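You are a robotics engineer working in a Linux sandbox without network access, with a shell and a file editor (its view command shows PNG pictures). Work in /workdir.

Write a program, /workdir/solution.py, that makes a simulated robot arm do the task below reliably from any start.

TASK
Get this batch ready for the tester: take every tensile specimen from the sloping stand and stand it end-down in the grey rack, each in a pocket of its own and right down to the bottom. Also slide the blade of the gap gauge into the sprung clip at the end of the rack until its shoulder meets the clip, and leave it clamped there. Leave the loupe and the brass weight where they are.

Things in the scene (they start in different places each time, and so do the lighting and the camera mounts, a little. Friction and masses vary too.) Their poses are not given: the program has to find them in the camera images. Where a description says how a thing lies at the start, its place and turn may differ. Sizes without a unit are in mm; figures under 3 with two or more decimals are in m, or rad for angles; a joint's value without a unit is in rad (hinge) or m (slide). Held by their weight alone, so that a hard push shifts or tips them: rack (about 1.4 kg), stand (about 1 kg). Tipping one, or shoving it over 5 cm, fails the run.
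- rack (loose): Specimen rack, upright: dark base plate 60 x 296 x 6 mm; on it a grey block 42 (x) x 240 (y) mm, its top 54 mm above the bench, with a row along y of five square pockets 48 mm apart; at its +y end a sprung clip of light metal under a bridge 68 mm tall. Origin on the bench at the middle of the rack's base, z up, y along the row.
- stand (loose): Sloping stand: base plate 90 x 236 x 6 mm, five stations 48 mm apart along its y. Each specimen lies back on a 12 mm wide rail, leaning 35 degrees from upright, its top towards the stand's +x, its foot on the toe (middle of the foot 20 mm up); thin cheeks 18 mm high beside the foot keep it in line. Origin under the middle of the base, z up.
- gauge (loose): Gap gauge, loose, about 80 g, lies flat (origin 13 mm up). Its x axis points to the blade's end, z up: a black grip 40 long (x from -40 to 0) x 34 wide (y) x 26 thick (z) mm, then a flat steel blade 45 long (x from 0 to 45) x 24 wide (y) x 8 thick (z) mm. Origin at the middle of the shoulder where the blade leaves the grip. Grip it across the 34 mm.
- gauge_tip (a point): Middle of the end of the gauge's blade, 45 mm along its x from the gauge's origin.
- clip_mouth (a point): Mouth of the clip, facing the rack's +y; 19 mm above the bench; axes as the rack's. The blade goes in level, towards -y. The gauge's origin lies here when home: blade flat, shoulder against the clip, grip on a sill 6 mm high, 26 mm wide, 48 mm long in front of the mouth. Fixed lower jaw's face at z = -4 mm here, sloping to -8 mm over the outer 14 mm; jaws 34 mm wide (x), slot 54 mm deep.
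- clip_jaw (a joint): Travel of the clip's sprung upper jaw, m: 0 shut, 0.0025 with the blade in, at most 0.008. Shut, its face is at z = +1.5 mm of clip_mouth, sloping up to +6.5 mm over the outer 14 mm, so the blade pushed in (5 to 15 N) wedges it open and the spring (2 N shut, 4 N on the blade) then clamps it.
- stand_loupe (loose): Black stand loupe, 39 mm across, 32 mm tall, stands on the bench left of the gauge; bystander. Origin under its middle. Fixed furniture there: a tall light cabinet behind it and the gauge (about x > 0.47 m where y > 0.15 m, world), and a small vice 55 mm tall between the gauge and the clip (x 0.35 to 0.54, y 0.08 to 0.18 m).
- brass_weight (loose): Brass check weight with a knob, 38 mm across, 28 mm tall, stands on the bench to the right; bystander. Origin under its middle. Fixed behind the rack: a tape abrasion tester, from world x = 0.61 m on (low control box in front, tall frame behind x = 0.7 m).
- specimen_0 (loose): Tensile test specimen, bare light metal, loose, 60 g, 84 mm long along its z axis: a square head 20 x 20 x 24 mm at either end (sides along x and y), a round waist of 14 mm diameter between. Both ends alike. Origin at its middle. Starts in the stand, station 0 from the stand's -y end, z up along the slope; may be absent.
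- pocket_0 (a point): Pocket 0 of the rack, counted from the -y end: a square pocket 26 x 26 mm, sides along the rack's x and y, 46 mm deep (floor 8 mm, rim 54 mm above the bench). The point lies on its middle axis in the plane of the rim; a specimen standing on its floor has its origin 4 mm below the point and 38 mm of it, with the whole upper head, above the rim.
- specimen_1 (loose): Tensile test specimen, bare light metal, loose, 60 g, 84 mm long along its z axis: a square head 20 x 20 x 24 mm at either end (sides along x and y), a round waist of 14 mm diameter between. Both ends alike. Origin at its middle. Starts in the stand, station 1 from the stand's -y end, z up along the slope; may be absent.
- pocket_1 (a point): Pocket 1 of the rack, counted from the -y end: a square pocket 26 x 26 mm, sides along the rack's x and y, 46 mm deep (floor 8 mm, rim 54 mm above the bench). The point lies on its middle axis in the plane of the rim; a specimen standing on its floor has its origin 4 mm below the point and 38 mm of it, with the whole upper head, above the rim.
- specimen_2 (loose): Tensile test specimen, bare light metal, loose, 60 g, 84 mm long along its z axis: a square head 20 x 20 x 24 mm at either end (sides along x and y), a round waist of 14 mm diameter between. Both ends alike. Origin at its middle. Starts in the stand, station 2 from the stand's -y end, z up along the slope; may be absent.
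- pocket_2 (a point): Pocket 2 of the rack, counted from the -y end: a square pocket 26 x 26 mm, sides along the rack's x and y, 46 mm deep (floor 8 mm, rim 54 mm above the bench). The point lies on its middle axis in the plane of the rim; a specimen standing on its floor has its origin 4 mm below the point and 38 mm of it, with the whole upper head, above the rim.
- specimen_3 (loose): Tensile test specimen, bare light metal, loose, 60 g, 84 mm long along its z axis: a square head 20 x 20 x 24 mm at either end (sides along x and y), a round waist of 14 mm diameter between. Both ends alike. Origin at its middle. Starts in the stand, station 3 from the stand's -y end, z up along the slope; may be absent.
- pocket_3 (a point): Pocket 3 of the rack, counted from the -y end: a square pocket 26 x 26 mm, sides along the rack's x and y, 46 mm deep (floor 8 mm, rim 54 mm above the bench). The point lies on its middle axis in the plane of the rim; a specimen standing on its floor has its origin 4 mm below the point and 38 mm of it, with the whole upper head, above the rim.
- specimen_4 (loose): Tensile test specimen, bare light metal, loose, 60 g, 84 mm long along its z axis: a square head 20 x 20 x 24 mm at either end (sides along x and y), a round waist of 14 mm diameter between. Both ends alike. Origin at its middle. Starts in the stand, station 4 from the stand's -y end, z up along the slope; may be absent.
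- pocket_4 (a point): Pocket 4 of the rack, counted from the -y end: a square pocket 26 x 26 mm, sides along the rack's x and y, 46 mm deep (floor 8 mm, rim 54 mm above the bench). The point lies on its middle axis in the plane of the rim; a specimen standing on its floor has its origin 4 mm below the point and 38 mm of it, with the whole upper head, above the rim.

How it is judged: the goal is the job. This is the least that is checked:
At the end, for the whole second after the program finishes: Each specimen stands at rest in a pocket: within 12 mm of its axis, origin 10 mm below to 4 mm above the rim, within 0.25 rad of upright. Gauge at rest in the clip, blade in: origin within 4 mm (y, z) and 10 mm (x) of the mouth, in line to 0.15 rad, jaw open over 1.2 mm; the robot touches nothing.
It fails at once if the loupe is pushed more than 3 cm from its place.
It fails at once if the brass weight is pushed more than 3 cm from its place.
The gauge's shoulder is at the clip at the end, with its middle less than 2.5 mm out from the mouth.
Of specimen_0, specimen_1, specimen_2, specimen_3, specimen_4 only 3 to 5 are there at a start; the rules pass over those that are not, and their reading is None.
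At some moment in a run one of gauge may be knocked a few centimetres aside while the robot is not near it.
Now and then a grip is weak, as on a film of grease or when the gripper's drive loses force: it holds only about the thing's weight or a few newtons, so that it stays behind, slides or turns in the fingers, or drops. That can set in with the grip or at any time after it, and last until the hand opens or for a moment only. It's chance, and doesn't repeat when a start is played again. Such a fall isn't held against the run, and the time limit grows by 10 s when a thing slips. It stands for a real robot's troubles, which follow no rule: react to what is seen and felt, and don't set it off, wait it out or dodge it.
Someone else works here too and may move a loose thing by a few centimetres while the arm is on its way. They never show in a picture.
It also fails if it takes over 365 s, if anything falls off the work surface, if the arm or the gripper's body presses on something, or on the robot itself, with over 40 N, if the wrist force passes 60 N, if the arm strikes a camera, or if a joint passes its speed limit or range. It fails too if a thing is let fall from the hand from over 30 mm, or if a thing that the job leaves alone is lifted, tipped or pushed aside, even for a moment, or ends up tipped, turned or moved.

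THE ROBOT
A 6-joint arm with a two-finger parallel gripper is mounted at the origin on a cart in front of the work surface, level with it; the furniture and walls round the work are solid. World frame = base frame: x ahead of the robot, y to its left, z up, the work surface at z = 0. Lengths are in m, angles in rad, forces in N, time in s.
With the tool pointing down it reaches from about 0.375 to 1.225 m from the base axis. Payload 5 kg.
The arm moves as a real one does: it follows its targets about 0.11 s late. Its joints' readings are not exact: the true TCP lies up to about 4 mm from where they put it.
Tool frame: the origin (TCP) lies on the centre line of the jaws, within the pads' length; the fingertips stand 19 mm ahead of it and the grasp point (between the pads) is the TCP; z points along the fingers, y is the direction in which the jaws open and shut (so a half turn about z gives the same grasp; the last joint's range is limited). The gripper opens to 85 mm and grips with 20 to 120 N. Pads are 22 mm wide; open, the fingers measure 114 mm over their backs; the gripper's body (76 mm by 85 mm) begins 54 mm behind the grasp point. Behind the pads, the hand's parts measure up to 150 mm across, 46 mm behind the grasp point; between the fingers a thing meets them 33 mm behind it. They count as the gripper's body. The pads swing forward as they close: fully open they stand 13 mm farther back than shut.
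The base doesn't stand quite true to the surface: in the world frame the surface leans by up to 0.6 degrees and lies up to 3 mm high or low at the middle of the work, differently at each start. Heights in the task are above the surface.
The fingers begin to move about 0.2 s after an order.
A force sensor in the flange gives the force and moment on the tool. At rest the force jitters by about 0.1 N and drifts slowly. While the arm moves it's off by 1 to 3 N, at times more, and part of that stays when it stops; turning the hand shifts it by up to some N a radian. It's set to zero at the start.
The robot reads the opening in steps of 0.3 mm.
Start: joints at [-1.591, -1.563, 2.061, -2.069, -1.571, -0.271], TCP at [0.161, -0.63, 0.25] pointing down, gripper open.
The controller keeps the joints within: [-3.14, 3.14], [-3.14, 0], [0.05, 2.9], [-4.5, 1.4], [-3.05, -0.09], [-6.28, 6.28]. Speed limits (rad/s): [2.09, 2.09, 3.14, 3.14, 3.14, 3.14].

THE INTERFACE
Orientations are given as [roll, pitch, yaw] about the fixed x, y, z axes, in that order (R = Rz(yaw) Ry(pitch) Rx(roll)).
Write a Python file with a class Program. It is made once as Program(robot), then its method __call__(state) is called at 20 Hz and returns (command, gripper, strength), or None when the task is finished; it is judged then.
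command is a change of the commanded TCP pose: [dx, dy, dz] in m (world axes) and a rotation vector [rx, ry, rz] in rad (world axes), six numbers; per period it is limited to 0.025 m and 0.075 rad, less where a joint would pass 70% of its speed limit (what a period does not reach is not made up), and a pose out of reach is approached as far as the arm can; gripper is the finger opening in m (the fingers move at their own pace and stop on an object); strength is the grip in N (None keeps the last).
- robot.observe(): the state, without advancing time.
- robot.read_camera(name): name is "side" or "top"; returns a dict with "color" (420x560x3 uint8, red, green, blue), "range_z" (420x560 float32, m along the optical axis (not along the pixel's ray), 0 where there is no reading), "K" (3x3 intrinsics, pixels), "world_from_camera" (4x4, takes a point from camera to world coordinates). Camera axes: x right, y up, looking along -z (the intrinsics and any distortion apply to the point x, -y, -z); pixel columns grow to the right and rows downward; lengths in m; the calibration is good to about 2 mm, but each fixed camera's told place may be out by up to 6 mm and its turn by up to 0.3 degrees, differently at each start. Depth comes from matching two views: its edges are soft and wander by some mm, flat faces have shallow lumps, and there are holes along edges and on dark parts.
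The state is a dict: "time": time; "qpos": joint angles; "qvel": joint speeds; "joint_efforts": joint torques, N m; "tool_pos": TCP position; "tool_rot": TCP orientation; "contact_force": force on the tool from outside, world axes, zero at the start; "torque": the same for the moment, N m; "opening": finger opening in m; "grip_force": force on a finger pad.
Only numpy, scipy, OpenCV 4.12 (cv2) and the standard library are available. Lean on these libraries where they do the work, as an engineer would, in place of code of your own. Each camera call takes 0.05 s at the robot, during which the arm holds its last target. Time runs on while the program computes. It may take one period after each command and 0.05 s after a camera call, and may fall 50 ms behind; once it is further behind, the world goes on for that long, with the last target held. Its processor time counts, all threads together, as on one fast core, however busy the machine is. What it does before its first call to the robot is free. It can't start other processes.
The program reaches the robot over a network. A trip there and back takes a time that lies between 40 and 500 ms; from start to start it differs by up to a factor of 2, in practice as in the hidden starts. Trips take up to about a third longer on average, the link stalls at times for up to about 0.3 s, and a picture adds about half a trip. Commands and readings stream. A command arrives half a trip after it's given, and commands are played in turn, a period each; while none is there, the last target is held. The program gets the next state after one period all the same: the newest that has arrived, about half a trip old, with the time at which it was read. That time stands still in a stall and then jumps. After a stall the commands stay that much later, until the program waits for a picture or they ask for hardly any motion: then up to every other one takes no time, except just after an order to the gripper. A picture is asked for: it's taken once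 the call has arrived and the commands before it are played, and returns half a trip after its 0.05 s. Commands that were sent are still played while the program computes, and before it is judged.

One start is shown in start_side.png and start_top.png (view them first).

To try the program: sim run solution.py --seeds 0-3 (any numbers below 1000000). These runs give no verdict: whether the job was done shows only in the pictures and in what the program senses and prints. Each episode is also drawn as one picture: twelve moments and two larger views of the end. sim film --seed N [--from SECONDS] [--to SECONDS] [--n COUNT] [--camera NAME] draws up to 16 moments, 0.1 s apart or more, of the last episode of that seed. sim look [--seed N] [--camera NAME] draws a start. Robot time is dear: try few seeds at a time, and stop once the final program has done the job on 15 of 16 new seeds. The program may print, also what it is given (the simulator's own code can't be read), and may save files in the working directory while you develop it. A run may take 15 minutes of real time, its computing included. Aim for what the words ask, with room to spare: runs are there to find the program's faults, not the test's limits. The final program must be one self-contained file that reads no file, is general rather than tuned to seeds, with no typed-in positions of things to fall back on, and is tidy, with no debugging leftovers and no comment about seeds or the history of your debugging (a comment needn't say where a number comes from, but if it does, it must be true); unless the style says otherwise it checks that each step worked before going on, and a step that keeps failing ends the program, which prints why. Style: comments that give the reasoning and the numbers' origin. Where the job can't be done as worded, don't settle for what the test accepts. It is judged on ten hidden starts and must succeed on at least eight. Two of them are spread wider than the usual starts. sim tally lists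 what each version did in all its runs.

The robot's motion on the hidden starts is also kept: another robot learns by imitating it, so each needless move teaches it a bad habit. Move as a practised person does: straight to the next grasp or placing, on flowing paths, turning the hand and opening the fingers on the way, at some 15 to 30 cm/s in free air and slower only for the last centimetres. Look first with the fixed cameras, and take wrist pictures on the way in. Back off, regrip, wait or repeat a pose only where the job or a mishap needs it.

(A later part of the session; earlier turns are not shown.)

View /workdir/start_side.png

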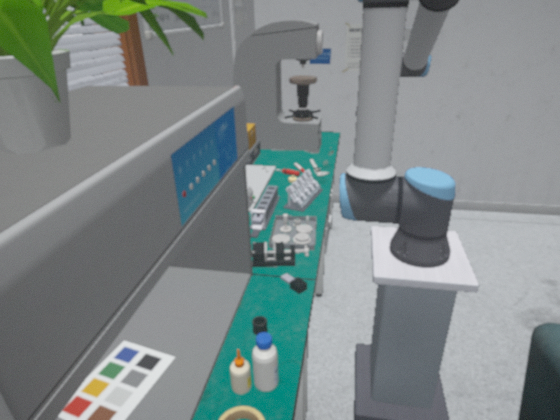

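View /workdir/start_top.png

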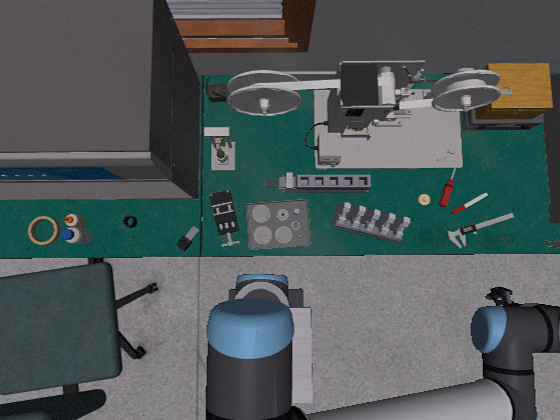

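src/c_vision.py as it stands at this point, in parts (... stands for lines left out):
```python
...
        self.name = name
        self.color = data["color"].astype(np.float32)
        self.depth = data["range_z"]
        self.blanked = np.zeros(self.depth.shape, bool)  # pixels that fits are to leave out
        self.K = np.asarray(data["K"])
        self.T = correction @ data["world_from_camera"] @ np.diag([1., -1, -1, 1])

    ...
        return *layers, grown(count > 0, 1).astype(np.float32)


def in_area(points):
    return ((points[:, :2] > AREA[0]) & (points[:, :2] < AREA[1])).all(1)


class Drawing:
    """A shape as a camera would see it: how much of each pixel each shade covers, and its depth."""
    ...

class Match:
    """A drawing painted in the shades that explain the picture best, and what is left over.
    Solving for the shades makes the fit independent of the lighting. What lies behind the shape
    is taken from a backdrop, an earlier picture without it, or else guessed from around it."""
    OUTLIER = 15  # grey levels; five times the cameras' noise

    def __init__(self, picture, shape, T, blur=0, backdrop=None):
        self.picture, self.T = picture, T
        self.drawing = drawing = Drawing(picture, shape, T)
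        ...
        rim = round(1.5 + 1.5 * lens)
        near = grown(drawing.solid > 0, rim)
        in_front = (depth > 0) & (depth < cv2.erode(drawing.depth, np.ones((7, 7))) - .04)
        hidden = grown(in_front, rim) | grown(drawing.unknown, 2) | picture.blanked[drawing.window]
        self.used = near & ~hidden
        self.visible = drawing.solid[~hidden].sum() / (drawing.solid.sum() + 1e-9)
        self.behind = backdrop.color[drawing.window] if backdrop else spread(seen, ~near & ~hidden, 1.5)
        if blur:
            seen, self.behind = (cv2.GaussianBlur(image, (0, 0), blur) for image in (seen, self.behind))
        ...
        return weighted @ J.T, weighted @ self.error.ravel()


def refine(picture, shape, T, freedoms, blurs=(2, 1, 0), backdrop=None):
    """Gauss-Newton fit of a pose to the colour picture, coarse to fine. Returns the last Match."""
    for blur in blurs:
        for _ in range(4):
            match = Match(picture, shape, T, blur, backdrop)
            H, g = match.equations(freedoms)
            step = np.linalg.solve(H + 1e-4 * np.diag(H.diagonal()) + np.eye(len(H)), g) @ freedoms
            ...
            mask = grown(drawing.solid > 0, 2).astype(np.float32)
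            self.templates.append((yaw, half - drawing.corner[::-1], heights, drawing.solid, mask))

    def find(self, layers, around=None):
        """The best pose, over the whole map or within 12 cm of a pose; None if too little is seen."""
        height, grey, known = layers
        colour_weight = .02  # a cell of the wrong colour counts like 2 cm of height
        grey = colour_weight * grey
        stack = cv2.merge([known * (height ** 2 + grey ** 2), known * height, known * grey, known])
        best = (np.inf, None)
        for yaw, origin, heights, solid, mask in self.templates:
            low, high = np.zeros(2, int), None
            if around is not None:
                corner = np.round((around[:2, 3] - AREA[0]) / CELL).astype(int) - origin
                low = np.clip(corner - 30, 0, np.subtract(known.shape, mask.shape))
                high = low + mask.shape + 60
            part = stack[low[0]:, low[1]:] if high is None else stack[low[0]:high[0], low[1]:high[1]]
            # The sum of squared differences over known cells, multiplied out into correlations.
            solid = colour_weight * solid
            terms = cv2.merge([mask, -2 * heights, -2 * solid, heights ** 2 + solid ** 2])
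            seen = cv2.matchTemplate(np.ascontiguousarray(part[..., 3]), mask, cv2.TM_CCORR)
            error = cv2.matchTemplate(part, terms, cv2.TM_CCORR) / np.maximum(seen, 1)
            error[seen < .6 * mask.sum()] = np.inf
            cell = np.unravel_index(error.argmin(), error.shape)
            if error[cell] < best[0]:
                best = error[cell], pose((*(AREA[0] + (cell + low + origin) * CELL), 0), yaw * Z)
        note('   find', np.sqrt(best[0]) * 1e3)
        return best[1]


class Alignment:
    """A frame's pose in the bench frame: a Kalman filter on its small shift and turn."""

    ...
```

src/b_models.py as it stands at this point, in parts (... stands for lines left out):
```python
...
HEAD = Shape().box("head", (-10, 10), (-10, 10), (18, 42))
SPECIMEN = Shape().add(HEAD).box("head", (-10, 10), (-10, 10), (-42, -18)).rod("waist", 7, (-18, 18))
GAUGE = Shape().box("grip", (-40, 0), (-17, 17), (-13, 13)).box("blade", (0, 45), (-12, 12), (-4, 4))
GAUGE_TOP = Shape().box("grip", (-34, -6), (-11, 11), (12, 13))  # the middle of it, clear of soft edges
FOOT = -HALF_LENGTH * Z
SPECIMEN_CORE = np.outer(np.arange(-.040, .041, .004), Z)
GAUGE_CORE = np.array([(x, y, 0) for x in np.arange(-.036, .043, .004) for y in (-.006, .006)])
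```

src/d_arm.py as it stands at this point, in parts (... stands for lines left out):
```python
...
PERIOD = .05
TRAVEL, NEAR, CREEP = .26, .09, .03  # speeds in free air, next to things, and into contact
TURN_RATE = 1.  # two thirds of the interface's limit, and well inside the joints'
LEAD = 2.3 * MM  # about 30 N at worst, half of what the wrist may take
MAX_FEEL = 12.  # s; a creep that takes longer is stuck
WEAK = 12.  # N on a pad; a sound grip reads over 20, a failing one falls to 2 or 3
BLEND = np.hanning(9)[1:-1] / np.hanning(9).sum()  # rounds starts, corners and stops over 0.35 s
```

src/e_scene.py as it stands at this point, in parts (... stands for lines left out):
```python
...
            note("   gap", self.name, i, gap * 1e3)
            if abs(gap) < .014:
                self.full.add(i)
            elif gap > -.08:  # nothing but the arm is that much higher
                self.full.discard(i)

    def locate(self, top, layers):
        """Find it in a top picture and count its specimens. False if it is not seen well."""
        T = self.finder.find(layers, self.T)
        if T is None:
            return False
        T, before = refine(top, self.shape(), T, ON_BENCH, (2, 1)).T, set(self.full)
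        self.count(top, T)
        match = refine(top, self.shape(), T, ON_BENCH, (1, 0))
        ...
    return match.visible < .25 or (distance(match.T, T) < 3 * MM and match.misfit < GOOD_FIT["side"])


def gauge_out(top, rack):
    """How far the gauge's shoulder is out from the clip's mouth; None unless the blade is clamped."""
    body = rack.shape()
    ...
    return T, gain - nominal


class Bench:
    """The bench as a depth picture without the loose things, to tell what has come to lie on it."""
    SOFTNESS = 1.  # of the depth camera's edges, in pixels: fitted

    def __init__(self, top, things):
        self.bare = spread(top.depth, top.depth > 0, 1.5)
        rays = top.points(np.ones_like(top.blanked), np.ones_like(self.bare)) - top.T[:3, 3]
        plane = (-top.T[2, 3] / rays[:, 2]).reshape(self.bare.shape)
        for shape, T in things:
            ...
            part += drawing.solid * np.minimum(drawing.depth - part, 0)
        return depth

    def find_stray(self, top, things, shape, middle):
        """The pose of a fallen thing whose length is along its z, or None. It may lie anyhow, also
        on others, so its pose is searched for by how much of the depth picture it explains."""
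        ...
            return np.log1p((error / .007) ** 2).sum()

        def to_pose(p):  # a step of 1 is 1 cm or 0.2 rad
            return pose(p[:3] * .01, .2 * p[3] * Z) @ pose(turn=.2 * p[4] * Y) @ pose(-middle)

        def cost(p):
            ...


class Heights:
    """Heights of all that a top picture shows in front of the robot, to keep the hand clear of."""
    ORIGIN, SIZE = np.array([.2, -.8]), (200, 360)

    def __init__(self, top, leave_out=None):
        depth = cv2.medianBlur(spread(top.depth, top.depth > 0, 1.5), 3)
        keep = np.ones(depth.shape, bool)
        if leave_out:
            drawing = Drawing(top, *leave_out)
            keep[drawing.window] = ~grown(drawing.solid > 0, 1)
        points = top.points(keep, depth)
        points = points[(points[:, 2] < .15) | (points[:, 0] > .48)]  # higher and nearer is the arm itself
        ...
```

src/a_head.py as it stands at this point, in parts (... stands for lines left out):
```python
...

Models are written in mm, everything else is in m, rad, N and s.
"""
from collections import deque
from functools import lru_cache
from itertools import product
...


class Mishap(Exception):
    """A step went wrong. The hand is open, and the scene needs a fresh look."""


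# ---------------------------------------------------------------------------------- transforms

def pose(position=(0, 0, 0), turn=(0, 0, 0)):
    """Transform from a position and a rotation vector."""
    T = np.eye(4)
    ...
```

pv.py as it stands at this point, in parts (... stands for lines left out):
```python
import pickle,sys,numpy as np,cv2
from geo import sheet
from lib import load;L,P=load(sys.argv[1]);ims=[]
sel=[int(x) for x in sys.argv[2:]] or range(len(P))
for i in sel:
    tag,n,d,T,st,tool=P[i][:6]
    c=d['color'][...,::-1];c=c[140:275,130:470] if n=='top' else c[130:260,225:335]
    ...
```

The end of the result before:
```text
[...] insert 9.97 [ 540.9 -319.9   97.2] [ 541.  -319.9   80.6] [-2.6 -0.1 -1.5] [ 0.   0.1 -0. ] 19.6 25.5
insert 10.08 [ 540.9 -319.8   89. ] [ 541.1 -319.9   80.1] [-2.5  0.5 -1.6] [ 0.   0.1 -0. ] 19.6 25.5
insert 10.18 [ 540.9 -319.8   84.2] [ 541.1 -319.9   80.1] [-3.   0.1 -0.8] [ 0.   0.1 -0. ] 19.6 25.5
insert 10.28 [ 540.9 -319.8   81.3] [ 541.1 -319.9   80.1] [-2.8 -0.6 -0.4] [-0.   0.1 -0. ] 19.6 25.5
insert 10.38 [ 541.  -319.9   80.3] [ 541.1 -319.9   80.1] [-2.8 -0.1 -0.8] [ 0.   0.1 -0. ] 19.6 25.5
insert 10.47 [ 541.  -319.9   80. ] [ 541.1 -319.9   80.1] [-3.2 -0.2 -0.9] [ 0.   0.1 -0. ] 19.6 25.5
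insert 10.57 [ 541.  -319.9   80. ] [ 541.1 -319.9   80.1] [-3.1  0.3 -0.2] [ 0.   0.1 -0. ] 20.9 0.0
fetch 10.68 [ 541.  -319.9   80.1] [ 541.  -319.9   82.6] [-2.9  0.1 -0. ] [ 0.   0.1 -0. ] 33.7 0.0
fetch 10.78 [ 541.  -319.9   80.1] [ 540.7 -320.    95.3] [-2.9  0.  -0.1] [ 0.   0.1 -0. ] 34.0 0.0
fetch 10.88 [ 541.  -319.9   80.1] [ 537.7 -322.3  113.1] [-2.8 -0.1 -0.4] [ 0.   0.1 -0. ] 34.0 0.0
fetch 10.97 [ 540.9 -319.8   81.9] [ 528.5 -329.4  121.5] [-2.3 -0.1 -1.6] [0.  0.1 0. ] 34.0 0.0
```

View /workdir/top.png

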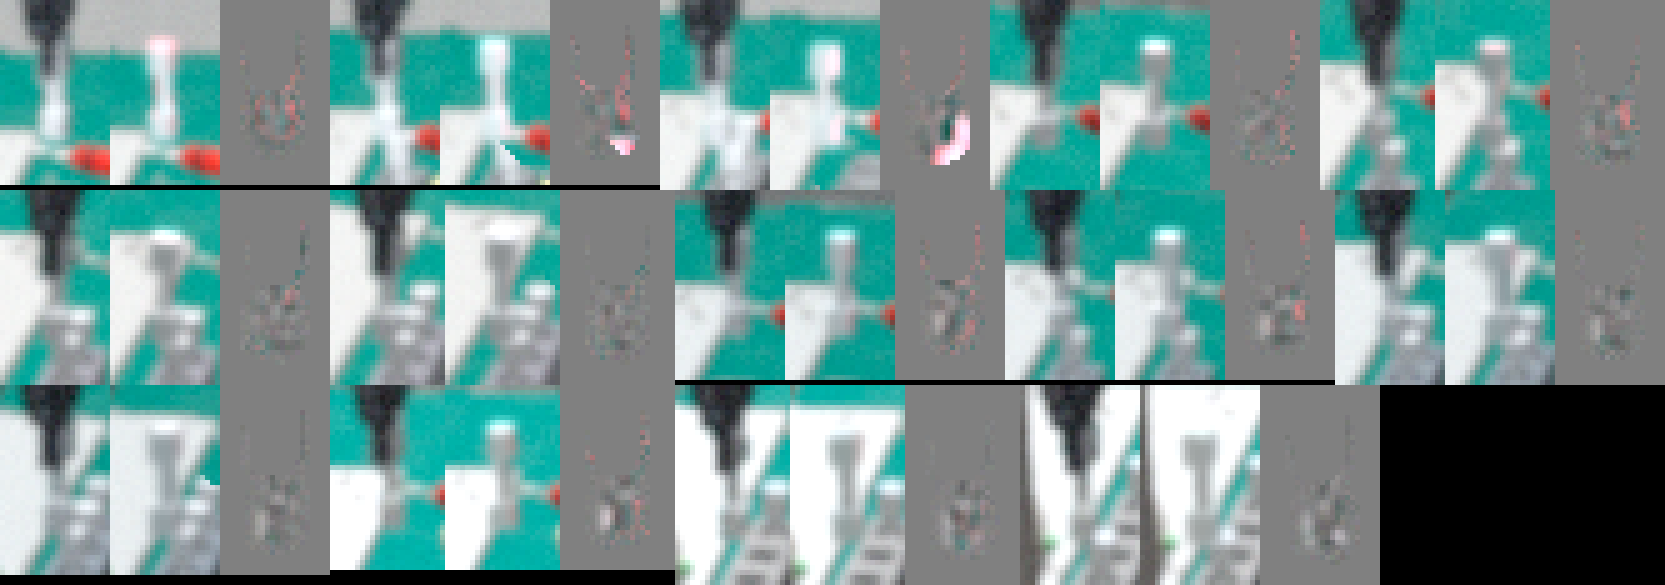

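```bash
cd /workdir; cat > ed.py <<'E'
def edit(f,*pairs):
    s=open(f).read()
    for p in pairs:
        if len(p)==2:
            assert s.count(p[0])>=1,(f,p[0]); s=s.replace(*p)
        else:
            a=s.index(p[0]);b=s.index(p[1],a) if p[1] else len(s);s=s[:a]+p[2]+s[b:]
    open(f,'w').write(s)
E
python3 - <<'E'
from ed import edit
edit('src/c_vision.py',
("        self.blanked = np.zeros(self.depth.shape, bool)  # pixels that fits are to leave out\n",""),
(" | picture.blanked[drawing.window]",""),(", backdrop=None",""),(", blur, backdrop)",", blur)"),
("backdrop.color[drawing.window] if backdrop else ",""),
("""What lies behind the shape
    is taken from a backdrop, an earlier picture without it, or else guessed from around it.""","""What lies behind the shape's
    rim is guessed from the pixels around it."""),
("""def in_area(points):
    return ((points[:, :2] > AREA[0]) & (points[:, :2] < AREA[1])).all(1)
""","""def in_area(points):
    cabinet = (points[:, :2] > CABINET).all(1)
    return ((points[:, :2] > AREA[0]) & (points[:, :2] < AREA[1])).all(1) & ~cabinet
"""),
("MIDDLE = ","CABINET = np.array([.505, .195])  # its near corner, as the cameras show it\nMIDDLE = "),
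("    def find(self, layers","class Alignment",'''    def find(self, layers, around=None):
        """The best pose at each yaw, best first, over the whole map or within 12 cm of a pose."""
        height, grey, known = layers
        colour_weight = .02  # a cell of the wrong colour counts like 2 cm of height
        grey = colour_weight * grey
        stack = cv2.merge([known * (height ** 2 + grey ** 2), known * height, known * grey, known])
        found = []
        for yaw, origin, heights, solid, mask in self.templates:
            low, high = np.zeros(2, int), known.shape
            if around is not None:
                corner = np.round((around[:2, 3] - AREA[0]) / CELL).astype(int) - origin
                low = np.clip(corner - 30, 0, np.subtract(known.shape, mask.shape))
                high = low + mask.shape + 60
            part = stack[low[0]:high[0], low[1]:high[1]]
            # The mean squared difference over known cells, multiplied out into correlations.
            solid = colour_weight * solid
            terms = cv2.merge([mask, -2 * heights, -2 * solid, heights ** 2 + solid ** 2])
            seen = cv2.matchTemplate(np.ascontiguousarray(part[..., 3]), mask, cv2.TM_CCORR)
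            error = cv2.matchTemplate(part, terms, cv2.TM_CCORR) / np.maximum(seen, 1)
            error[seen < .6 * mask.sum()] = np.inf
            cell = np.unravel_index(error.argmin(), error.shape)
            if np.isfinite(error[cell]):
                found.append((error[cell], yaw, AREA[0] + (cell + low + origin) * CELL))
        return [pose((*place, 0), yaw * Z) for _, yaw, place in sorted(found, key=lambda entry: entry[0])]


'''))
edit('src/b_models.py',
('GAUGE_TOP = Shape().box("grip", (-34, -6), (-11, 11), (12, 13))  # the middle of it, clear of soft edges\n',
 '# The middles of the gauge\'s upper faces, clear of their soft edges.\nGRIP_TOP = Shape().box("grip", (-34, -6), (-11, 11), (12, 13))\nBLADE_TOP = Shape().box("blade", (10, 40), (-8, 8), (3, 4))\n'))
edit('src/d_arm.py',
("LEAD = 2.3 * MM  # about 30 N at worst, half of what the wrist may take\n",
 "LEAD = 2 * MM  # see feel(); a specimen builds 17 N/mm against the rack (measured), so under 40 N\nGAUGE_LEAD = 1.2 * MM  # the gauge builds 25 N/mm against the bench\nTOUCH = 3.5  # N; while creeping the reading wanders by about 1 N\n"),
("    def feel(",None,'''    def feel(self, direction, start, end, lead=LEAD):
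        """Creep along a direction until the TCP has passed `end`; like `start`, this is a distance
        from the origin along the direction. True if something is touched on the way.

        Contact is hard and is reported some 0.35 s late, too late to stop. So the command is never
        let more than `lead` ahead of the last place known to be free, which is `start` at first and
        then the place last reported. That bounds the force, also when the link stalls."""
        rest = np.median(self.forces, axis=0)
        for _ in range(round(MAX_FEEL / PERIOD)):
            reached, commanded = self.tool()[:3, 3] @ direction, self.target()[:3, 3] @ direction
            touched = (rest - self.forces[-1]) @ direction > TOUCH
            if reached > end and not touched:
                return False
            ahead = reached - commanded if touched else np.clip(max(start, reached) + lead - commanded, 0, CREEP * PERIOD)
            yield from self.step(inverse(self.base.T) @ moved(self.target(), ahead * direction))
            if touched:
                break
        return True


'''))
edit('src/e_scene.py',
("            elif gap > -.08:  # nothing but the arm is that much higher\n","            elif gap > 0:\n"),
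("""        T = self.finder.find(layers, self.T)
        if T is None:
            return False
        T, before = refine(top, self.shape(), T, ON_BENCH, (2, 1)).T, set(self.full)""","""        guesses = self.finder.find(layers, self.T)
        if not guesses:
            return False
        T, before = refine(top, self.shape(), guesses[0], ON_BENCH, (2, 1)).T, set(self.full)"""),
("def gauge_out","class Bench",'''def brightness(picture, shape, T):
    drawing = Drawing(picture, shape, T, margin=1)
    return np.average(picture.color[drawing.window].mean(-1), weights=drawing.solid + 1e-9)


def looks_like_gauge(picture, T):
    """The fits allow any shades, so this checks them: a black grip and a bright blade."""
    note("   gauge shades", brightness(picture, GRIP_TOP, T), brightness(picture, BLADE_TOP, T))
    return brightness(picture, BLADE_TOP, T) > 1.8 * brightness(picture, GRIP_TOP, T)


def gauge_out(top, rack):
    """How far the gauge's shoulder is out from the clip's mouth; None unless the blade is clamped,
    which it is once it is well past the 14 mm of ramp."""
    body, outs = rack.shape(), np.arange(-3, 29) * MM
    gains = [Match(top, Shape().add(body).add(GAUGE, HOME @ pose(-out * X)), rack.T).gain for out in outs]
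    out = outs[np.argmax(convolve1d(gains, [1, 2, 1], mode="nearest"))]
    gap = depth_gap(top, GRIP_TOP, rack.T @ HOME @ pose(-out * X))
    note("gauge out", out * 1e3, gap * 1e3, np.round(gains[:8]))
    return out if abs(gap) < .01 and out < outs[-1] else None


def hang(side, tool, held, core):
    """How a thing that was gripped as `held` lies in the hand now. The pads leave it free to turn
    about their normal and to slide. Each such pose scores the points of the thing's core that the
    depth picture shows, less those it sees through. Good to about 3 mm at a specimen's foot."""
    turns = Rotation.from_rotvec(np.outer(np.radians(np.arange(-50, 51) * 2), Y))
    slides = np.outer(np.arange(-10, 16) * .002, tool[:3, :3].T @ -Z * (1, 0, 1))
    points = np.einsum("tij,spj->tspi", turns.as_matrix(), apply(held, core)) + slides[:, None] if 0 else \\
        np.einsum("tij,pj->tpi", turns.as_matrix(), apply(held, core))[:, None] + slides[:, None]
    pixels, depths = side.project(apply(tool, points))
    u, v = np.moveaxis(np.round(pixels).astype(int), -1, 0)
    seen = side.depth[v.clip(0, side.depth.shape[0] - 1), u.clip(0, side.depth.shape[1] - 1)]
    gap = seen - (depths - .01)  # the core lies about 1 cm under the surface
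    counts = (seen > 0) & ((abs(points[..., 0]) > .014) | (points[..., 2] > .02))  # clear of the fingers
    score = cv2.GaussianBlur((counts * ((abs(gap) < .025) * 1. - (gap > .035))).sum(-1), (0, 0), 1.3)
    turn, slide = np.unravel_index(score.argmax(), score.shape)
    note("   hang", score.max(), score[50, 10], (turn - 50) * 2, (slide - 10) * 2)
    return pose(slides[slide], turns[turn].as_rotvec()) @ held, score.max() - score[50, 10]


'''),
('''np.einsum("tij,spj->tspi", turns.as_matrix(), apply(held, core)) + slides[:, None] if 0 else \\\n        ''',''),
("np.ones_like(top.blanked)","np.ones(top.depth.shape, bool)"),
("shape, middle):","shape):"),(" @ pose(-middle)",""),
("def __init__(self, top, leave_out=None):","def __init__(self, top, shape=None, T=None):"),
("""        if leave_out:
            drawing = Drawing(top, *leave_out)
            keep[drawing.window] = ~grown(drawing.solid > 0, 1)""","""        if T is not None:
            drawing = Drawing(top, shape, T)
            keep[drawing.window] = ~grown(drawing.solid > 0, 2)"""),
('''in front of the robot, to keep the hand clear of."""''','''in front of the robot, to keep the hand clear of.
    A thing that is to be gripped can be left out."""'''))
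edit('src/f_task.py',
("# Sideways shifts","MAX_MISHAPS","""BRISK = .2  # see stroke()
OVERRUN = .003  # past the clip's mouth: the shoulder is to meet it though y is only good to 2 mm
HOME_TOLERANCE = .0015
# Sideways shifts to try when a specimen meets the rim, in steps of its play in the pocket.
RIM_SEARCH = np.array([(0, 0), (0, 1), (0, -1), (1, 0), (-1, 0), (1, 1), (-1, -1), (1, -1), (-1, 1),
                       (0, 2), (0, -2), (2, 0), (-2, 0)]) * .003
"""),
("self.overview = self.heights = self.backdrop = None","self.overview = self.heights = self.last_side = None"),
("        self.rim_shift = np.zeros(2)\n","        self.rim_shift = np.zeros(2)  # what a search at the rim has shown the pockets to be off by\n"),
("self.gauge_out > 1.5 * MM:\n                    yield","self.gauge_out > HOME_TOLERANCE:\n                    yield"),
("                yield from self.survey(LOOKOUT_RIGHT)\n\n    # ---- looking","                yield from self.survey(reason.lookout)\n\n    # ---- looking"),
("""        return Picture(name, data, self.level if name == "top" else self.side_camera.T)""","""        if name == "top":
            return Picture(name, data, self.level)
        self.last_side = Picture(name, data, self.side_camera.T)
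        return self.last_side"""),
("""        self.bench, self.overview, self.backdrop = Bench(top, self.things()), top, side
        self.heights = Heights(top)
""","""        self.bench, self.overview, self.heights = Bench(top, self.things()), top, Heights(top, GAUGE, self.gauge)
"""),
("    def find_gauge","    def opening",'''    def find_gauge(self, picture, layers):
        """Look for the gauge lying flat on the bench, near where it was if that is known."""
        guesses, self.gauge = self.gauge_finder.find(layers, self.gauge), None
        for T in guesses[:8]:
            match = refine(picture, GAUGE, T @ FLAT, ON_BENCH)
            gap = depth_gap(picture, GAUGE, match.T)
            note("gauge", picture.name, match.T[:2, 3] * 1e3, yaw_of(match.T), match.misfit, match.visible, gap * 1e3)
            if match.misfit < GOOD_FIT["top"] and match.visible > .7 and abs(gap) < .012 and looks_like_gauge(picture, match.T):
                self.gauge = match.T
                return

    def survey(self, lookout=None, holding=0):
        """Draw the arm aside and take stock of everything from above."""
        here = self.arm.target()
        upright = pose(LOOKOUT_RIGHT if lookout is None else lookout, yaw_of(here) * Z) @ DOWN
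        if not self.way_out:
            self.way_out = [(at_height(here, max(here[2, 3], CARRY)), TRAVEL)]
        yield from self.go((upright, TRAVEL))
        note("TAG survey")
        for _ in range(3):
            top = yield from self.halt_and_look("top")
            layers = top.bench_map()
            lost = [holder.name for holder in (self.rack, self.stand) if not holder.locate(top, layers)]
            if not lost:
                break
        else:
            raise GiveUp(f"cannot find the {lost[0]} any more")
        self.gauge, self.gauge_out = None, gauge_out(top, self.rack)
        if self.gauge_out is not None:
            self.gauge = self.rack.T @ HOME @ pose(-self.gauge_out * X)
        else:
            self.find_gauge(top, layers)
        if self.gauge is None:
            along_z = pose(turn=-np.pi / 2 * Y)
            T = self.bench.find_stray(top, self.things(), Shape().add(GAUGE, along_z))
            if T is not None:  # depth hardly tells its ends apart
                ends = T @ along_z, T @ along_z @ pose(.005 * X) @ FLIP
                self.gauge = next((end for end in ends if looks_like_gauge(top, end)), None)
        self.stray = None
        if len(self.rack.full) + len(self.stand.full) + holding < self.total:
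            self.stray = self.bench.find_stray(top, self.things(), SPECIMEN)
        self.overview, self.heights, self.last_side = top, Heights(top, GAUGE, self.gauge), None

'''),
("    def opening(self):","    def sight_hand",""),
("hand_shape(self.opening()), T,","hand, T,"),
("        first = picture.name not in self.sighted\n","        first = picture.name not in self.sighted\n        hand = hand_shape(round(max(self.arm.state[\"opening\"], 0), 3))\n"),
("    def go(self, *legs, stop=None):","    def nearer_turn",'''    def go(self, *legs, stop=None, opening=None):
        """Travel: out of where the hand is, round the cabinet if need be, and through the legs.
        The fingers take up a wider opening as soon as they are above the racked specimens."""
        path, self.way_out = list(self.way_out), []
        for goal, speed in legs:
            last = path[-1][0] if path else self.arm.target()
            if min(last[1, 3], goal[1, 3]) < CORNER[1] < max(last[1, 3], goal[1, 3]) - .04:
                share = (CORNER[1] - last[1, 3]) / (goal[1, 3] - last[1, 3])
                via = moved(last, share * (goal - last)[:3, 3], share * turn_between(last, goal))
                via[0, 3], via[2, 3] = min(via[0, 3], CORNER[0]), max(via[2, 3], GAUGE_CARRY)
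                path.append((via, speed))
            path.append((goal, speed))

        def each_period():
            if opening and self.arm.target()[2, 3] > .12:
                self.arm.opening = opening
            return stop and stop()

        return (yield from self.arm.move(*path, stop=each_period))

'''),
("            # While the hand has 0.35","            top = None",'''            hover = grasp @ pose(-.05 * Z)
            if from_above:
                # The forearm hides a leaning hand from above unless it leans nearly straight
                # outwards, so the last of the turn is left for the way in.
                turn = np.arctan2(hover[1, 3], hover[0, 3]) + .35 - yaw_of(self.stand.T)
                hover = moved(grasp @ pose(-.055 * Z), turn=min(turn, 0) * Z)
            yield from self.go((hover, TRAVEL))
'''),
("            self.backdrop = side\n",""),
("    def stand_in_pocket","    def stray_grasps",'''    def stand_in_pocket(self, pocket, held, sure=True):
        """From above the pocket, with `held` the specimen's pose in the tool frame."""
        arm = self.arm
        shifts = deque(RIM_SEARCH)
        for _ in range(8):
            note("TAG inhand", arm.weakest)
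            side = yield from self.halt_and_look("side")
            if self.lost(SPECIMEN_WIDTH):
                arm.opening = SPECIMEN_OPENING
                raise Mishap("a specimen slipped out of the fingers")
            if arm.tool()[2, 2] < -.97:
                self.sight_hand(side)
            if not self.still_there(side, self.rack):
                yield from self.survey(holding=1)
                pocket = min(set(range(5)) - self.rack.full)
                yield from self.go((at_height(self.rack.place(pocket) @ inverse(held), CARRY), TRAVEL))
                continue
            # Sound grips seem off by up to 7 mm (measured); less is believed only with other cause.
            sure = sure and arm.weakest > WEAK
            seen, evidence = hang(side, arm.tool(), held, SPECIMEN_CORE)
            slip = norm(apply(seen, FOOT) - apply(held, FOOT))
            if slip > (.010 if sure else .005) and evidence > (4 if sure else 1.5):
                print(f"At {arm.state['time']:.0f} s: the specimen's foot is {slip / MM:.0f} mm off in the hand")
                held, sure, shifts = seen, False, deque(RIM_SEARCH)
            seats = self.seats(pocket, held)
            if not seats:
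                break
            if norm(turn_between(arm.target(), seats[0])) > .15:  # it may swing as the hand turns: look again
                yield from self.go((at_height(seats[0], CARRY), NEAR))
                continue

            note("TAG insert")
            for _ in range(min(5, len(shifts))):
                # The side camera is blind to y, so that is tried first, but a slip is across the row.
                shift = self.rim_shift + (shifts.popleft() if sure else shifts.popleft()[::-1])
                seat = moved(seats[0], self.rack.T[:3, :2] @ shift)
                if (yield from self.lower_into_pocket(seat, sure)):
                    self.rim_shift = shift if sure else self.rim_shift
                    self.rack.full.add(pocket)
                    yield from self.let_go(SPECIMEN_OPENING)
                    clear = arm.target() @ pose(-.045 * Z)
                    self.way_out = [(clear, TRAVEL)] if sure else [(clear, NEAR), (at_height(clear, CARRY), TRAVEL)]
                    return
                print(f"At {arm.state['time']:.0f} s: the specimen did not go in")
                if arm.weakest < WEAK:
                    break
                yield from arm.move((moved(arm.target(), .005 * Z), NEAR))
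            yield from arm.move((at_height(arm.target(), CARRY), TRAVEL / 2))
            if not shifts:
                break
        yield from self.lay_down(held)
        raise Mishap("a specimen could not be stood in its pocket from this grip, and was laid down")

    def lower_into_pocket(self, seat, sure):
        """Down past the rim by feel, then to the floor. False if the rim is in the way."""
        arm = self.arm
        doubt = 1.5 * MM if sure else 6 * MM  # in the foot's height; 1.3 mm measured for sound grips
        rim = seat[2, 3] + RIM - FLOOR
        was_weak = arm.weakest < WEAK

        def trouble():
            return arm.jolt()[2] > 8 or (arm.weakest < WEAK and not was_weak)

        legs = [(at_height(seat, min(arm.target()[2, 3], rim + height)), TRAVEL / 2) for height in (.035, doubt + .004)]
        if not (yield from arm.move(*legs, (at_height(seat, rim + doubt - LEAD), CREEP), stop=trouble)):
            return False
        if (yield from arm.feel(-Z, -rim - doubt, -rim + doubt + .3 * MM)):
            return False
        # The fingertips must stay above the rim even if the specimen has slid up between them.
        low = seat[2, 3] + max(0, RIM + .003 - apply(seat, TIPS)[:, 2].min())
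        if sure and arm.weakest > WEAK:  # it is let go just short of the hard floor
            if (yield from arm.move((at_height(seat, low + .007), NEAR), (at_height(seat, low + doubt), CREEP), stop=trouble)):
                return True
            if arm.jolt()[2] > 8:
                yield from arm.move((moved(arm.tool(), MM * Z), NEAR))
                return True
        # One that has slipped may hang lower than it seems, so the floor is felt for.
        start = min(low + (.025 if sure else .012), arm.target()[2, 3])
        yield from arm.move((at_height(seat, start), NEAR))
        if not self.lost(SPECIMEN_WIDTH):
            yield from arm.feel(-Z, -start, -low - LEAD)
        return True

'''),
("Heights(self.overview, (SPECIMEN, T))","Heights(self.overview, SPECIMEN, T)"),
("tips = apply(grasp, [(-.011, 0, .019), (.011, 0, .019)])[:, 2].min()","tips = apply(grasp, TIPS)[:, 2].min()"),
("end - LEAD, 5))","end - LEAD))"),
("""            yield from self.lay_down(held)
        else:
            yield from self.stand_in_pocket(pocket, held)
        if len(self.rack.full) + len(self.stand.full) < self.total:
            yield from self.survey(LOOKOUT_RIGHT)
""","""            yield from self.lay_down(held)
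            raise Mishap("the fallen specimen had to be moved to be gripped by its end")
        yield from self.stand_in_pocket(pocket, held, sure=False)
        if len(self.rack.full) + len(self.stand.full) < self.total:
            yield from self.survey()
"""),
("(moved(down, .015 * Z), TRAVEL / 2))\n        yield from arm.feel(-Z, -down[2, 3] - .015, -down[2, 3] - LEAD - MM, 3.5)","(moved(down, .025 * Z), TRAVEL / 2))\n        yield from arm.feel(-Z, -down[2, 3] - .025, -down[2, 3] - LEAD - MM)"),
("    def gauge_grasp(self):",None,'''    def gauge_grasp(self):
        """Tool pose, the same in the gauge's frame, and opening. From straight above if there is
        room; leaning if the wrist would come near the cabinet, narrower if beside the loupe."""
        T = self.gauge if self.gauge[2, 2] > 0 else self.gauge @ pose(turn=np.pi * X)
        for fingers, lean, opening in product((True, False), (0, -.12, .12, -.24, .24), (GAUGE_OPENING, .041)):
            grasp = self.nearer_turn(T @ GAUGE_GRIP @ pose(turn=lean * Y))
            if self.heights.clear(grasp, opening, fingers):
                note("gauge grasp", fingers, lean, opening)
                return grasp, inverse(T) @ grasp, opening
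        raise Mishap("there is no room for the hand over the gauge")

    def clamp_gauge(self):
        arm = self.arm
        note("TAG gauge")
        if self.gauge is not None and self.last_side and not in_place(self.last_side, GAUGE, self.gauge):
            top = self.look("top")
            self.find_gauge(top, top.bench_map())
            self.heights = Heights(top, GAUGE, self.gauge)
        if self.gauge is None:
            raise Mishap("the gauge is nowhere to be seen")
        grasp, grip, opening = self.gauge_grasp()
        out = self.way_out[-1][0] if self.way_out else arm.target()
        self.way_out.append((at_height(out, max(out[2, 3], .135)), TRAVEL))  # over the racked specimens
        yield from self.go((at_height(grasp, max(GAUGE_CARRY, grasp[2, 3] + .06)), TRAVEL),
                           (moved(grasp, .05 * Z), TRAVEL), opening=opening)
        away = distance(self.gauge, self.rack.T @ HOME)
        if away > .1:  # nearer the clip the cabinet is in the side camera's way, and the survey is fresh
            side = yield from self.halt_and_look("side")
            self.sight_hand(side)
            if self.gauge[2, 3] < .015 and not in_place(side, GAUGE, self.gauge):
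                self.find_gauge(side, side.bench_map())
                if self.gauge is None:
                    raise Mishap("the gauge has been moved")
                grasp, grip, opening = self.gauge_grasp()
                arm.opening = opening
        yield from self.reach_in(grasp, (moved(grasp, .045 * Z), TRAVEL / 2))

        if self.gauge_out is None:
            sill = yield from self.bring_gauge(grasp, grip, opening, away)
            yield from self.stroke(grip, sill)
        else:  # past the wedge it slides easily
            yield from self.grip(GAUGE_WIDTH, 40, opening)
            yield from arm.move((self.at_clip(grip, -OVERRUN, .5 * MM), CREEP), stop=lambda: arm.weakest < WEAK)
        yield from self.let_go(GAUGE_OPENING)
        self.way_out = [(moved(arm.target(), .07 * Z), TRAVEL)]
        yield from self.survey(LOOKOUT_LEFT)
        if self.gauge_out is None or self.gauge_out > HOME_TOLERANCE:
            self.setback("the gauge is not home in the clip")

    def bring_gauge(self, grasp, grip, opening, away):
        """Carry the gauge to the start of the stroke and touch it down on the bench there.
        Returns how much higher than reckoned the bench was felt to be."""
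        arm = self.arm
        on_bench = FLAT[2, 3] - HOME[2, 3]
        start = self.at_clip(grip, RUN_UP, on_bench)
        if away > .1:
            legs = [(moved(grasp, .025 * Z), NEAR), (at_height(grasp, max(GAUGE_CARRY, grasp[2, 3] + .04)), TRAVEL),
                    (at_height(start, GAUGE_CARRY - .015), TRAVEL)]
        else:  # the blade may be in the mouth, so it is drawn out before it is lifted far
            legs = [(moved(grasp, .002 * Z), CREEP), (at_height(start, grasp[2, 3] + .008), NEAR)]
        askew = away < RUN_UP - .007 or self.gauge[2, 3] > .015  # it did not lie flat on the bench
        note("TAG gcarry")
        if not (yield from self.pick_up(grasp, GAUGE_WIDTH, 40, opening, *legs)):
            arm.opening = GAUGE_OPENING
            raise Mishap("the gauge slipped out of the fingers")
        held = inverse(grip)
        if away > .1:
            note("TAG ingauge", arm.weakest)
            side = yield from self.halt_and_look("side")
            # The hand hides part of the rack from both cameras here, so a shift may be a false alarm.
            askew |= not self.still_there(side, self.rack)
            seen, evidence = hang(side, arm.tool(), held, GAUGE_CORE)
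            if evidence > 10:
                held, askew = seen, True
            start = self.at_clip(grip, RUN_UP, on_bench)

        # The blade must meet the clip's throat at the right height to about 1 mm, finer than the
        # cameras give over this distance (2.3 mm measured). The bench is the reference instead.
        doubt = .0035
        if askew or arm.weakest < WEAK:
            doubt += .012 - apply(start @ held, GAUGE.corners)[..., 2].min()
        top = min(start[2, 3] + doubt, arm.target()[2, 3])
        yield from arm.move((at_height(start, top + .005), TRAVEL / 2), (at_height(start, top - GAUGE_LEAD), CREEP))
        touched = yield from arm.feel(-Z, -top, -start[2, 3] + .0035, GAUGE_LEAD)
        error = arm.target()[2, 3] - start[2, 3]
        note("TAG touch")
        note("touch", touched, error * 1e3, arm.weakest)
        if askew or arm.weakest < WEAK or not touched or error > .004:
            yield from self.let_go(GAUGE_OPENING)
            self.way_out = [(moved(arm.target(), .07 * Z), TRAVEL)]
            raise Mishap("the gauge may not sit true in the hand, and was put down", LOOKOUT_LEFT)
        return error

    def stroke(self, grip, sill):
        """Lift the gauge to the sill and push the blade in. The rack slides at 2.5 to 4 N (measured),
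        about what it takes to wedge the jaw open, so a slow push only shoves it along. Its inertia
        holds it for a brisk one: the wedge takes up to 10 mJ more than friction bears, and the
        rack's 1.6 kg would need 18 mJ to keep up at 0.15 m/s, the stroke's peak."""
        arm = self.arm
        up = sill + 1.3 * MM  # too low jams on the fixed jaw; too high only lifts the sprung one
        home = self.rack.T @ HOME
        rest = np.median(arm.forces, axis=0)
        trace = []

        def trouble():
            # Once through the wedge the blade slides at about 1 N under 4 N of spring (measured).
            # More than half of the spring's force means that the rack is being shoved instead.
            out = -(inverse(home) @ arm.tool() @ inverse(grip))[0, 3]
            push, _, spring = (rest - np.median(list(arm.forces)[-3:], axis=0)) @ home[:3, :3]
            trace.append((out * 1e3, push, spring))
            return arm.weakest < WEAK or (.008 < out < .022 and push > max(2.2, .55 * spring))

        yield from arm.move((self.at_clip(grip, RUN_UP, up), CREEP), (self.at_clip(grip, .020, up), BRISK),
                            (self.at_clip(grip, -OVERRUN, up - .5 * MM), CREEP * 1.3), stop=trouble)
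        note("   stroke\\n", np.array(trace).T.round(1))
'''),
("        mishaps, progress = 0, 0\n",""),
("                print(f\"At {self.arm.state['time']:.0f} s: {reason}\")","                yield from self.survey(reason","                self.setback(reason)\n"),
("    # ---- looking","""    def setback(self, reason):
        print(f"At {self.arm.state['time']:.0f} s: {reason}")
        self.setbacks[len(self.rack.full)] += 1
        if self.setbacks[len(self.rack.full)] > MAX_SETBACKS:
            raise GiveUp(f"{reason}, after {MAX_SETBACKS} other setbacks with no progress")

    # ---- looking"""),
("MAX_MISHAPS = 6  # in a row, with no thing put in its place","MAX_SETBACKS = 7"),
("        self.way_out = []  # legs","        self.setbacks = Counter()  # by the number of specimens racked at the time\n        self.way_out = []  # legs"),
("np.array([.30, -.58, .22])","np.array([.36, -.58, .20])"),
)
edit('src/a_head.py',("import deque","import Counter, deque"),
('''needs a fresh look."""
''','''needs a fresh look."""

    def __init__(self, reason, lookout=None):
        super().__init__(reason)
        self.lookout = lookout  # where the arm may wait meanwhile, if not in the usual place
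'''))
edit('src/b_models.py',("FOOT =","TIPS = np.array([(-.011, 0, .019), (.011, 0, .019)])  # corners of the pads, in the tool frame\nFOOT ="))
edit('pv.py',("range(len(P))","range(len(P))\nsel=[i for i in sel if i<len(P)]"))
E
sh mk.sh; cat > a7.py <<'E'
from lib import *
p=Program(None)
for f in('8563_1','1016','3245_1'):
    L,P=load(f)
    for r in P:
        if r[0]=='gauge' and r[1]=='side':
            s=pic(r);p.gauge=r[6]['gauge'];t=time.time();p.find_gauge(s,s.bench_map());print(f,p.gauge is not None,time.time()-t)
        if r[0]=='inhand' and r[1]=='side' and r[4]['opening']>.018:
            T,e=hang(pic(r),r[5],inverse(SPECIMEN_GRIP),SPECIMEN_CORE);print((apply(T,FOOT)-apply(inverse(SPECIMEN_GRIP),FOOT))*1e3,e)
E
python3 a7.py | grep -v hang
```

```text
[0. 0. 6.] 0.06986367585234099
[ 2.6  0.  -0. ] 1.0656858291834599
[5.2 0.  5.8] 1.9138108964864156
[-2.6  0.   2. ] 0.8916797208965566
gauge side [438. 449.] -1.612 0.570 0.669 -1.811
gauge side [449.5 454.9] -1.170 0.345 0.675 1.093
gauge side [438.  448.9] -1.612 0.569 0.670 -1.804
gauge side [449.3 454.8] -1.161 0.349 0.662 0.505
gauge side [449.3 454.9] -1.163 0.348 0.665 0.457
gauge side [449.3 454.8] -1.160 0.347 0.663 0.396
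gauge side [446.9 431.7] -2.436 0.593 0.959 4.223
   gauge shades 78.842 174.178
8563_1 True 0.19432282447814941
[0. 0. 2.] 0.07207483263600789
[-3.2 -0.  21.7] 4.840350999529456
[-3.   0.  19.1] 7.274451664490674
[-0.5  0.  19.7] 4.797820519053321
[0. 0. 0.] 0.0
[-1.8  0.  20.7] 4.471177449814529
[2.6 0.  2. ] 0.4905758763928443
gauge side [449.7 248.3] -0.362 0.385 0.996 0.442
   gauge shades 53.951 183.987
1016 True 0.10347795486450195
[-2.6  0.  -4. ] 0.5887377405178617
[2.6 0.  4. ] 1.014192832776457
[-2.6  0.  -0. ] 1.08023081396672
[0. 0. 2.] 0.07011716351187047
gauge side [407.4 456.8] 1.789 0.354 0.498 -5.512
gauge side [407.4 456.8] 1.782 0.351 0.496 -5.613
gauge side [429.5 277.1] -1.765 0.501 0.419 -19.803
gauge side [429.4 277.1] -1.765 0.502 0.418 -19.822
gauge side [412.4 310.6] 0.193 0.594 0.751 -4.574
   gauge shades 83.360 173.592
3245_1 True 0.15484237670898438
```

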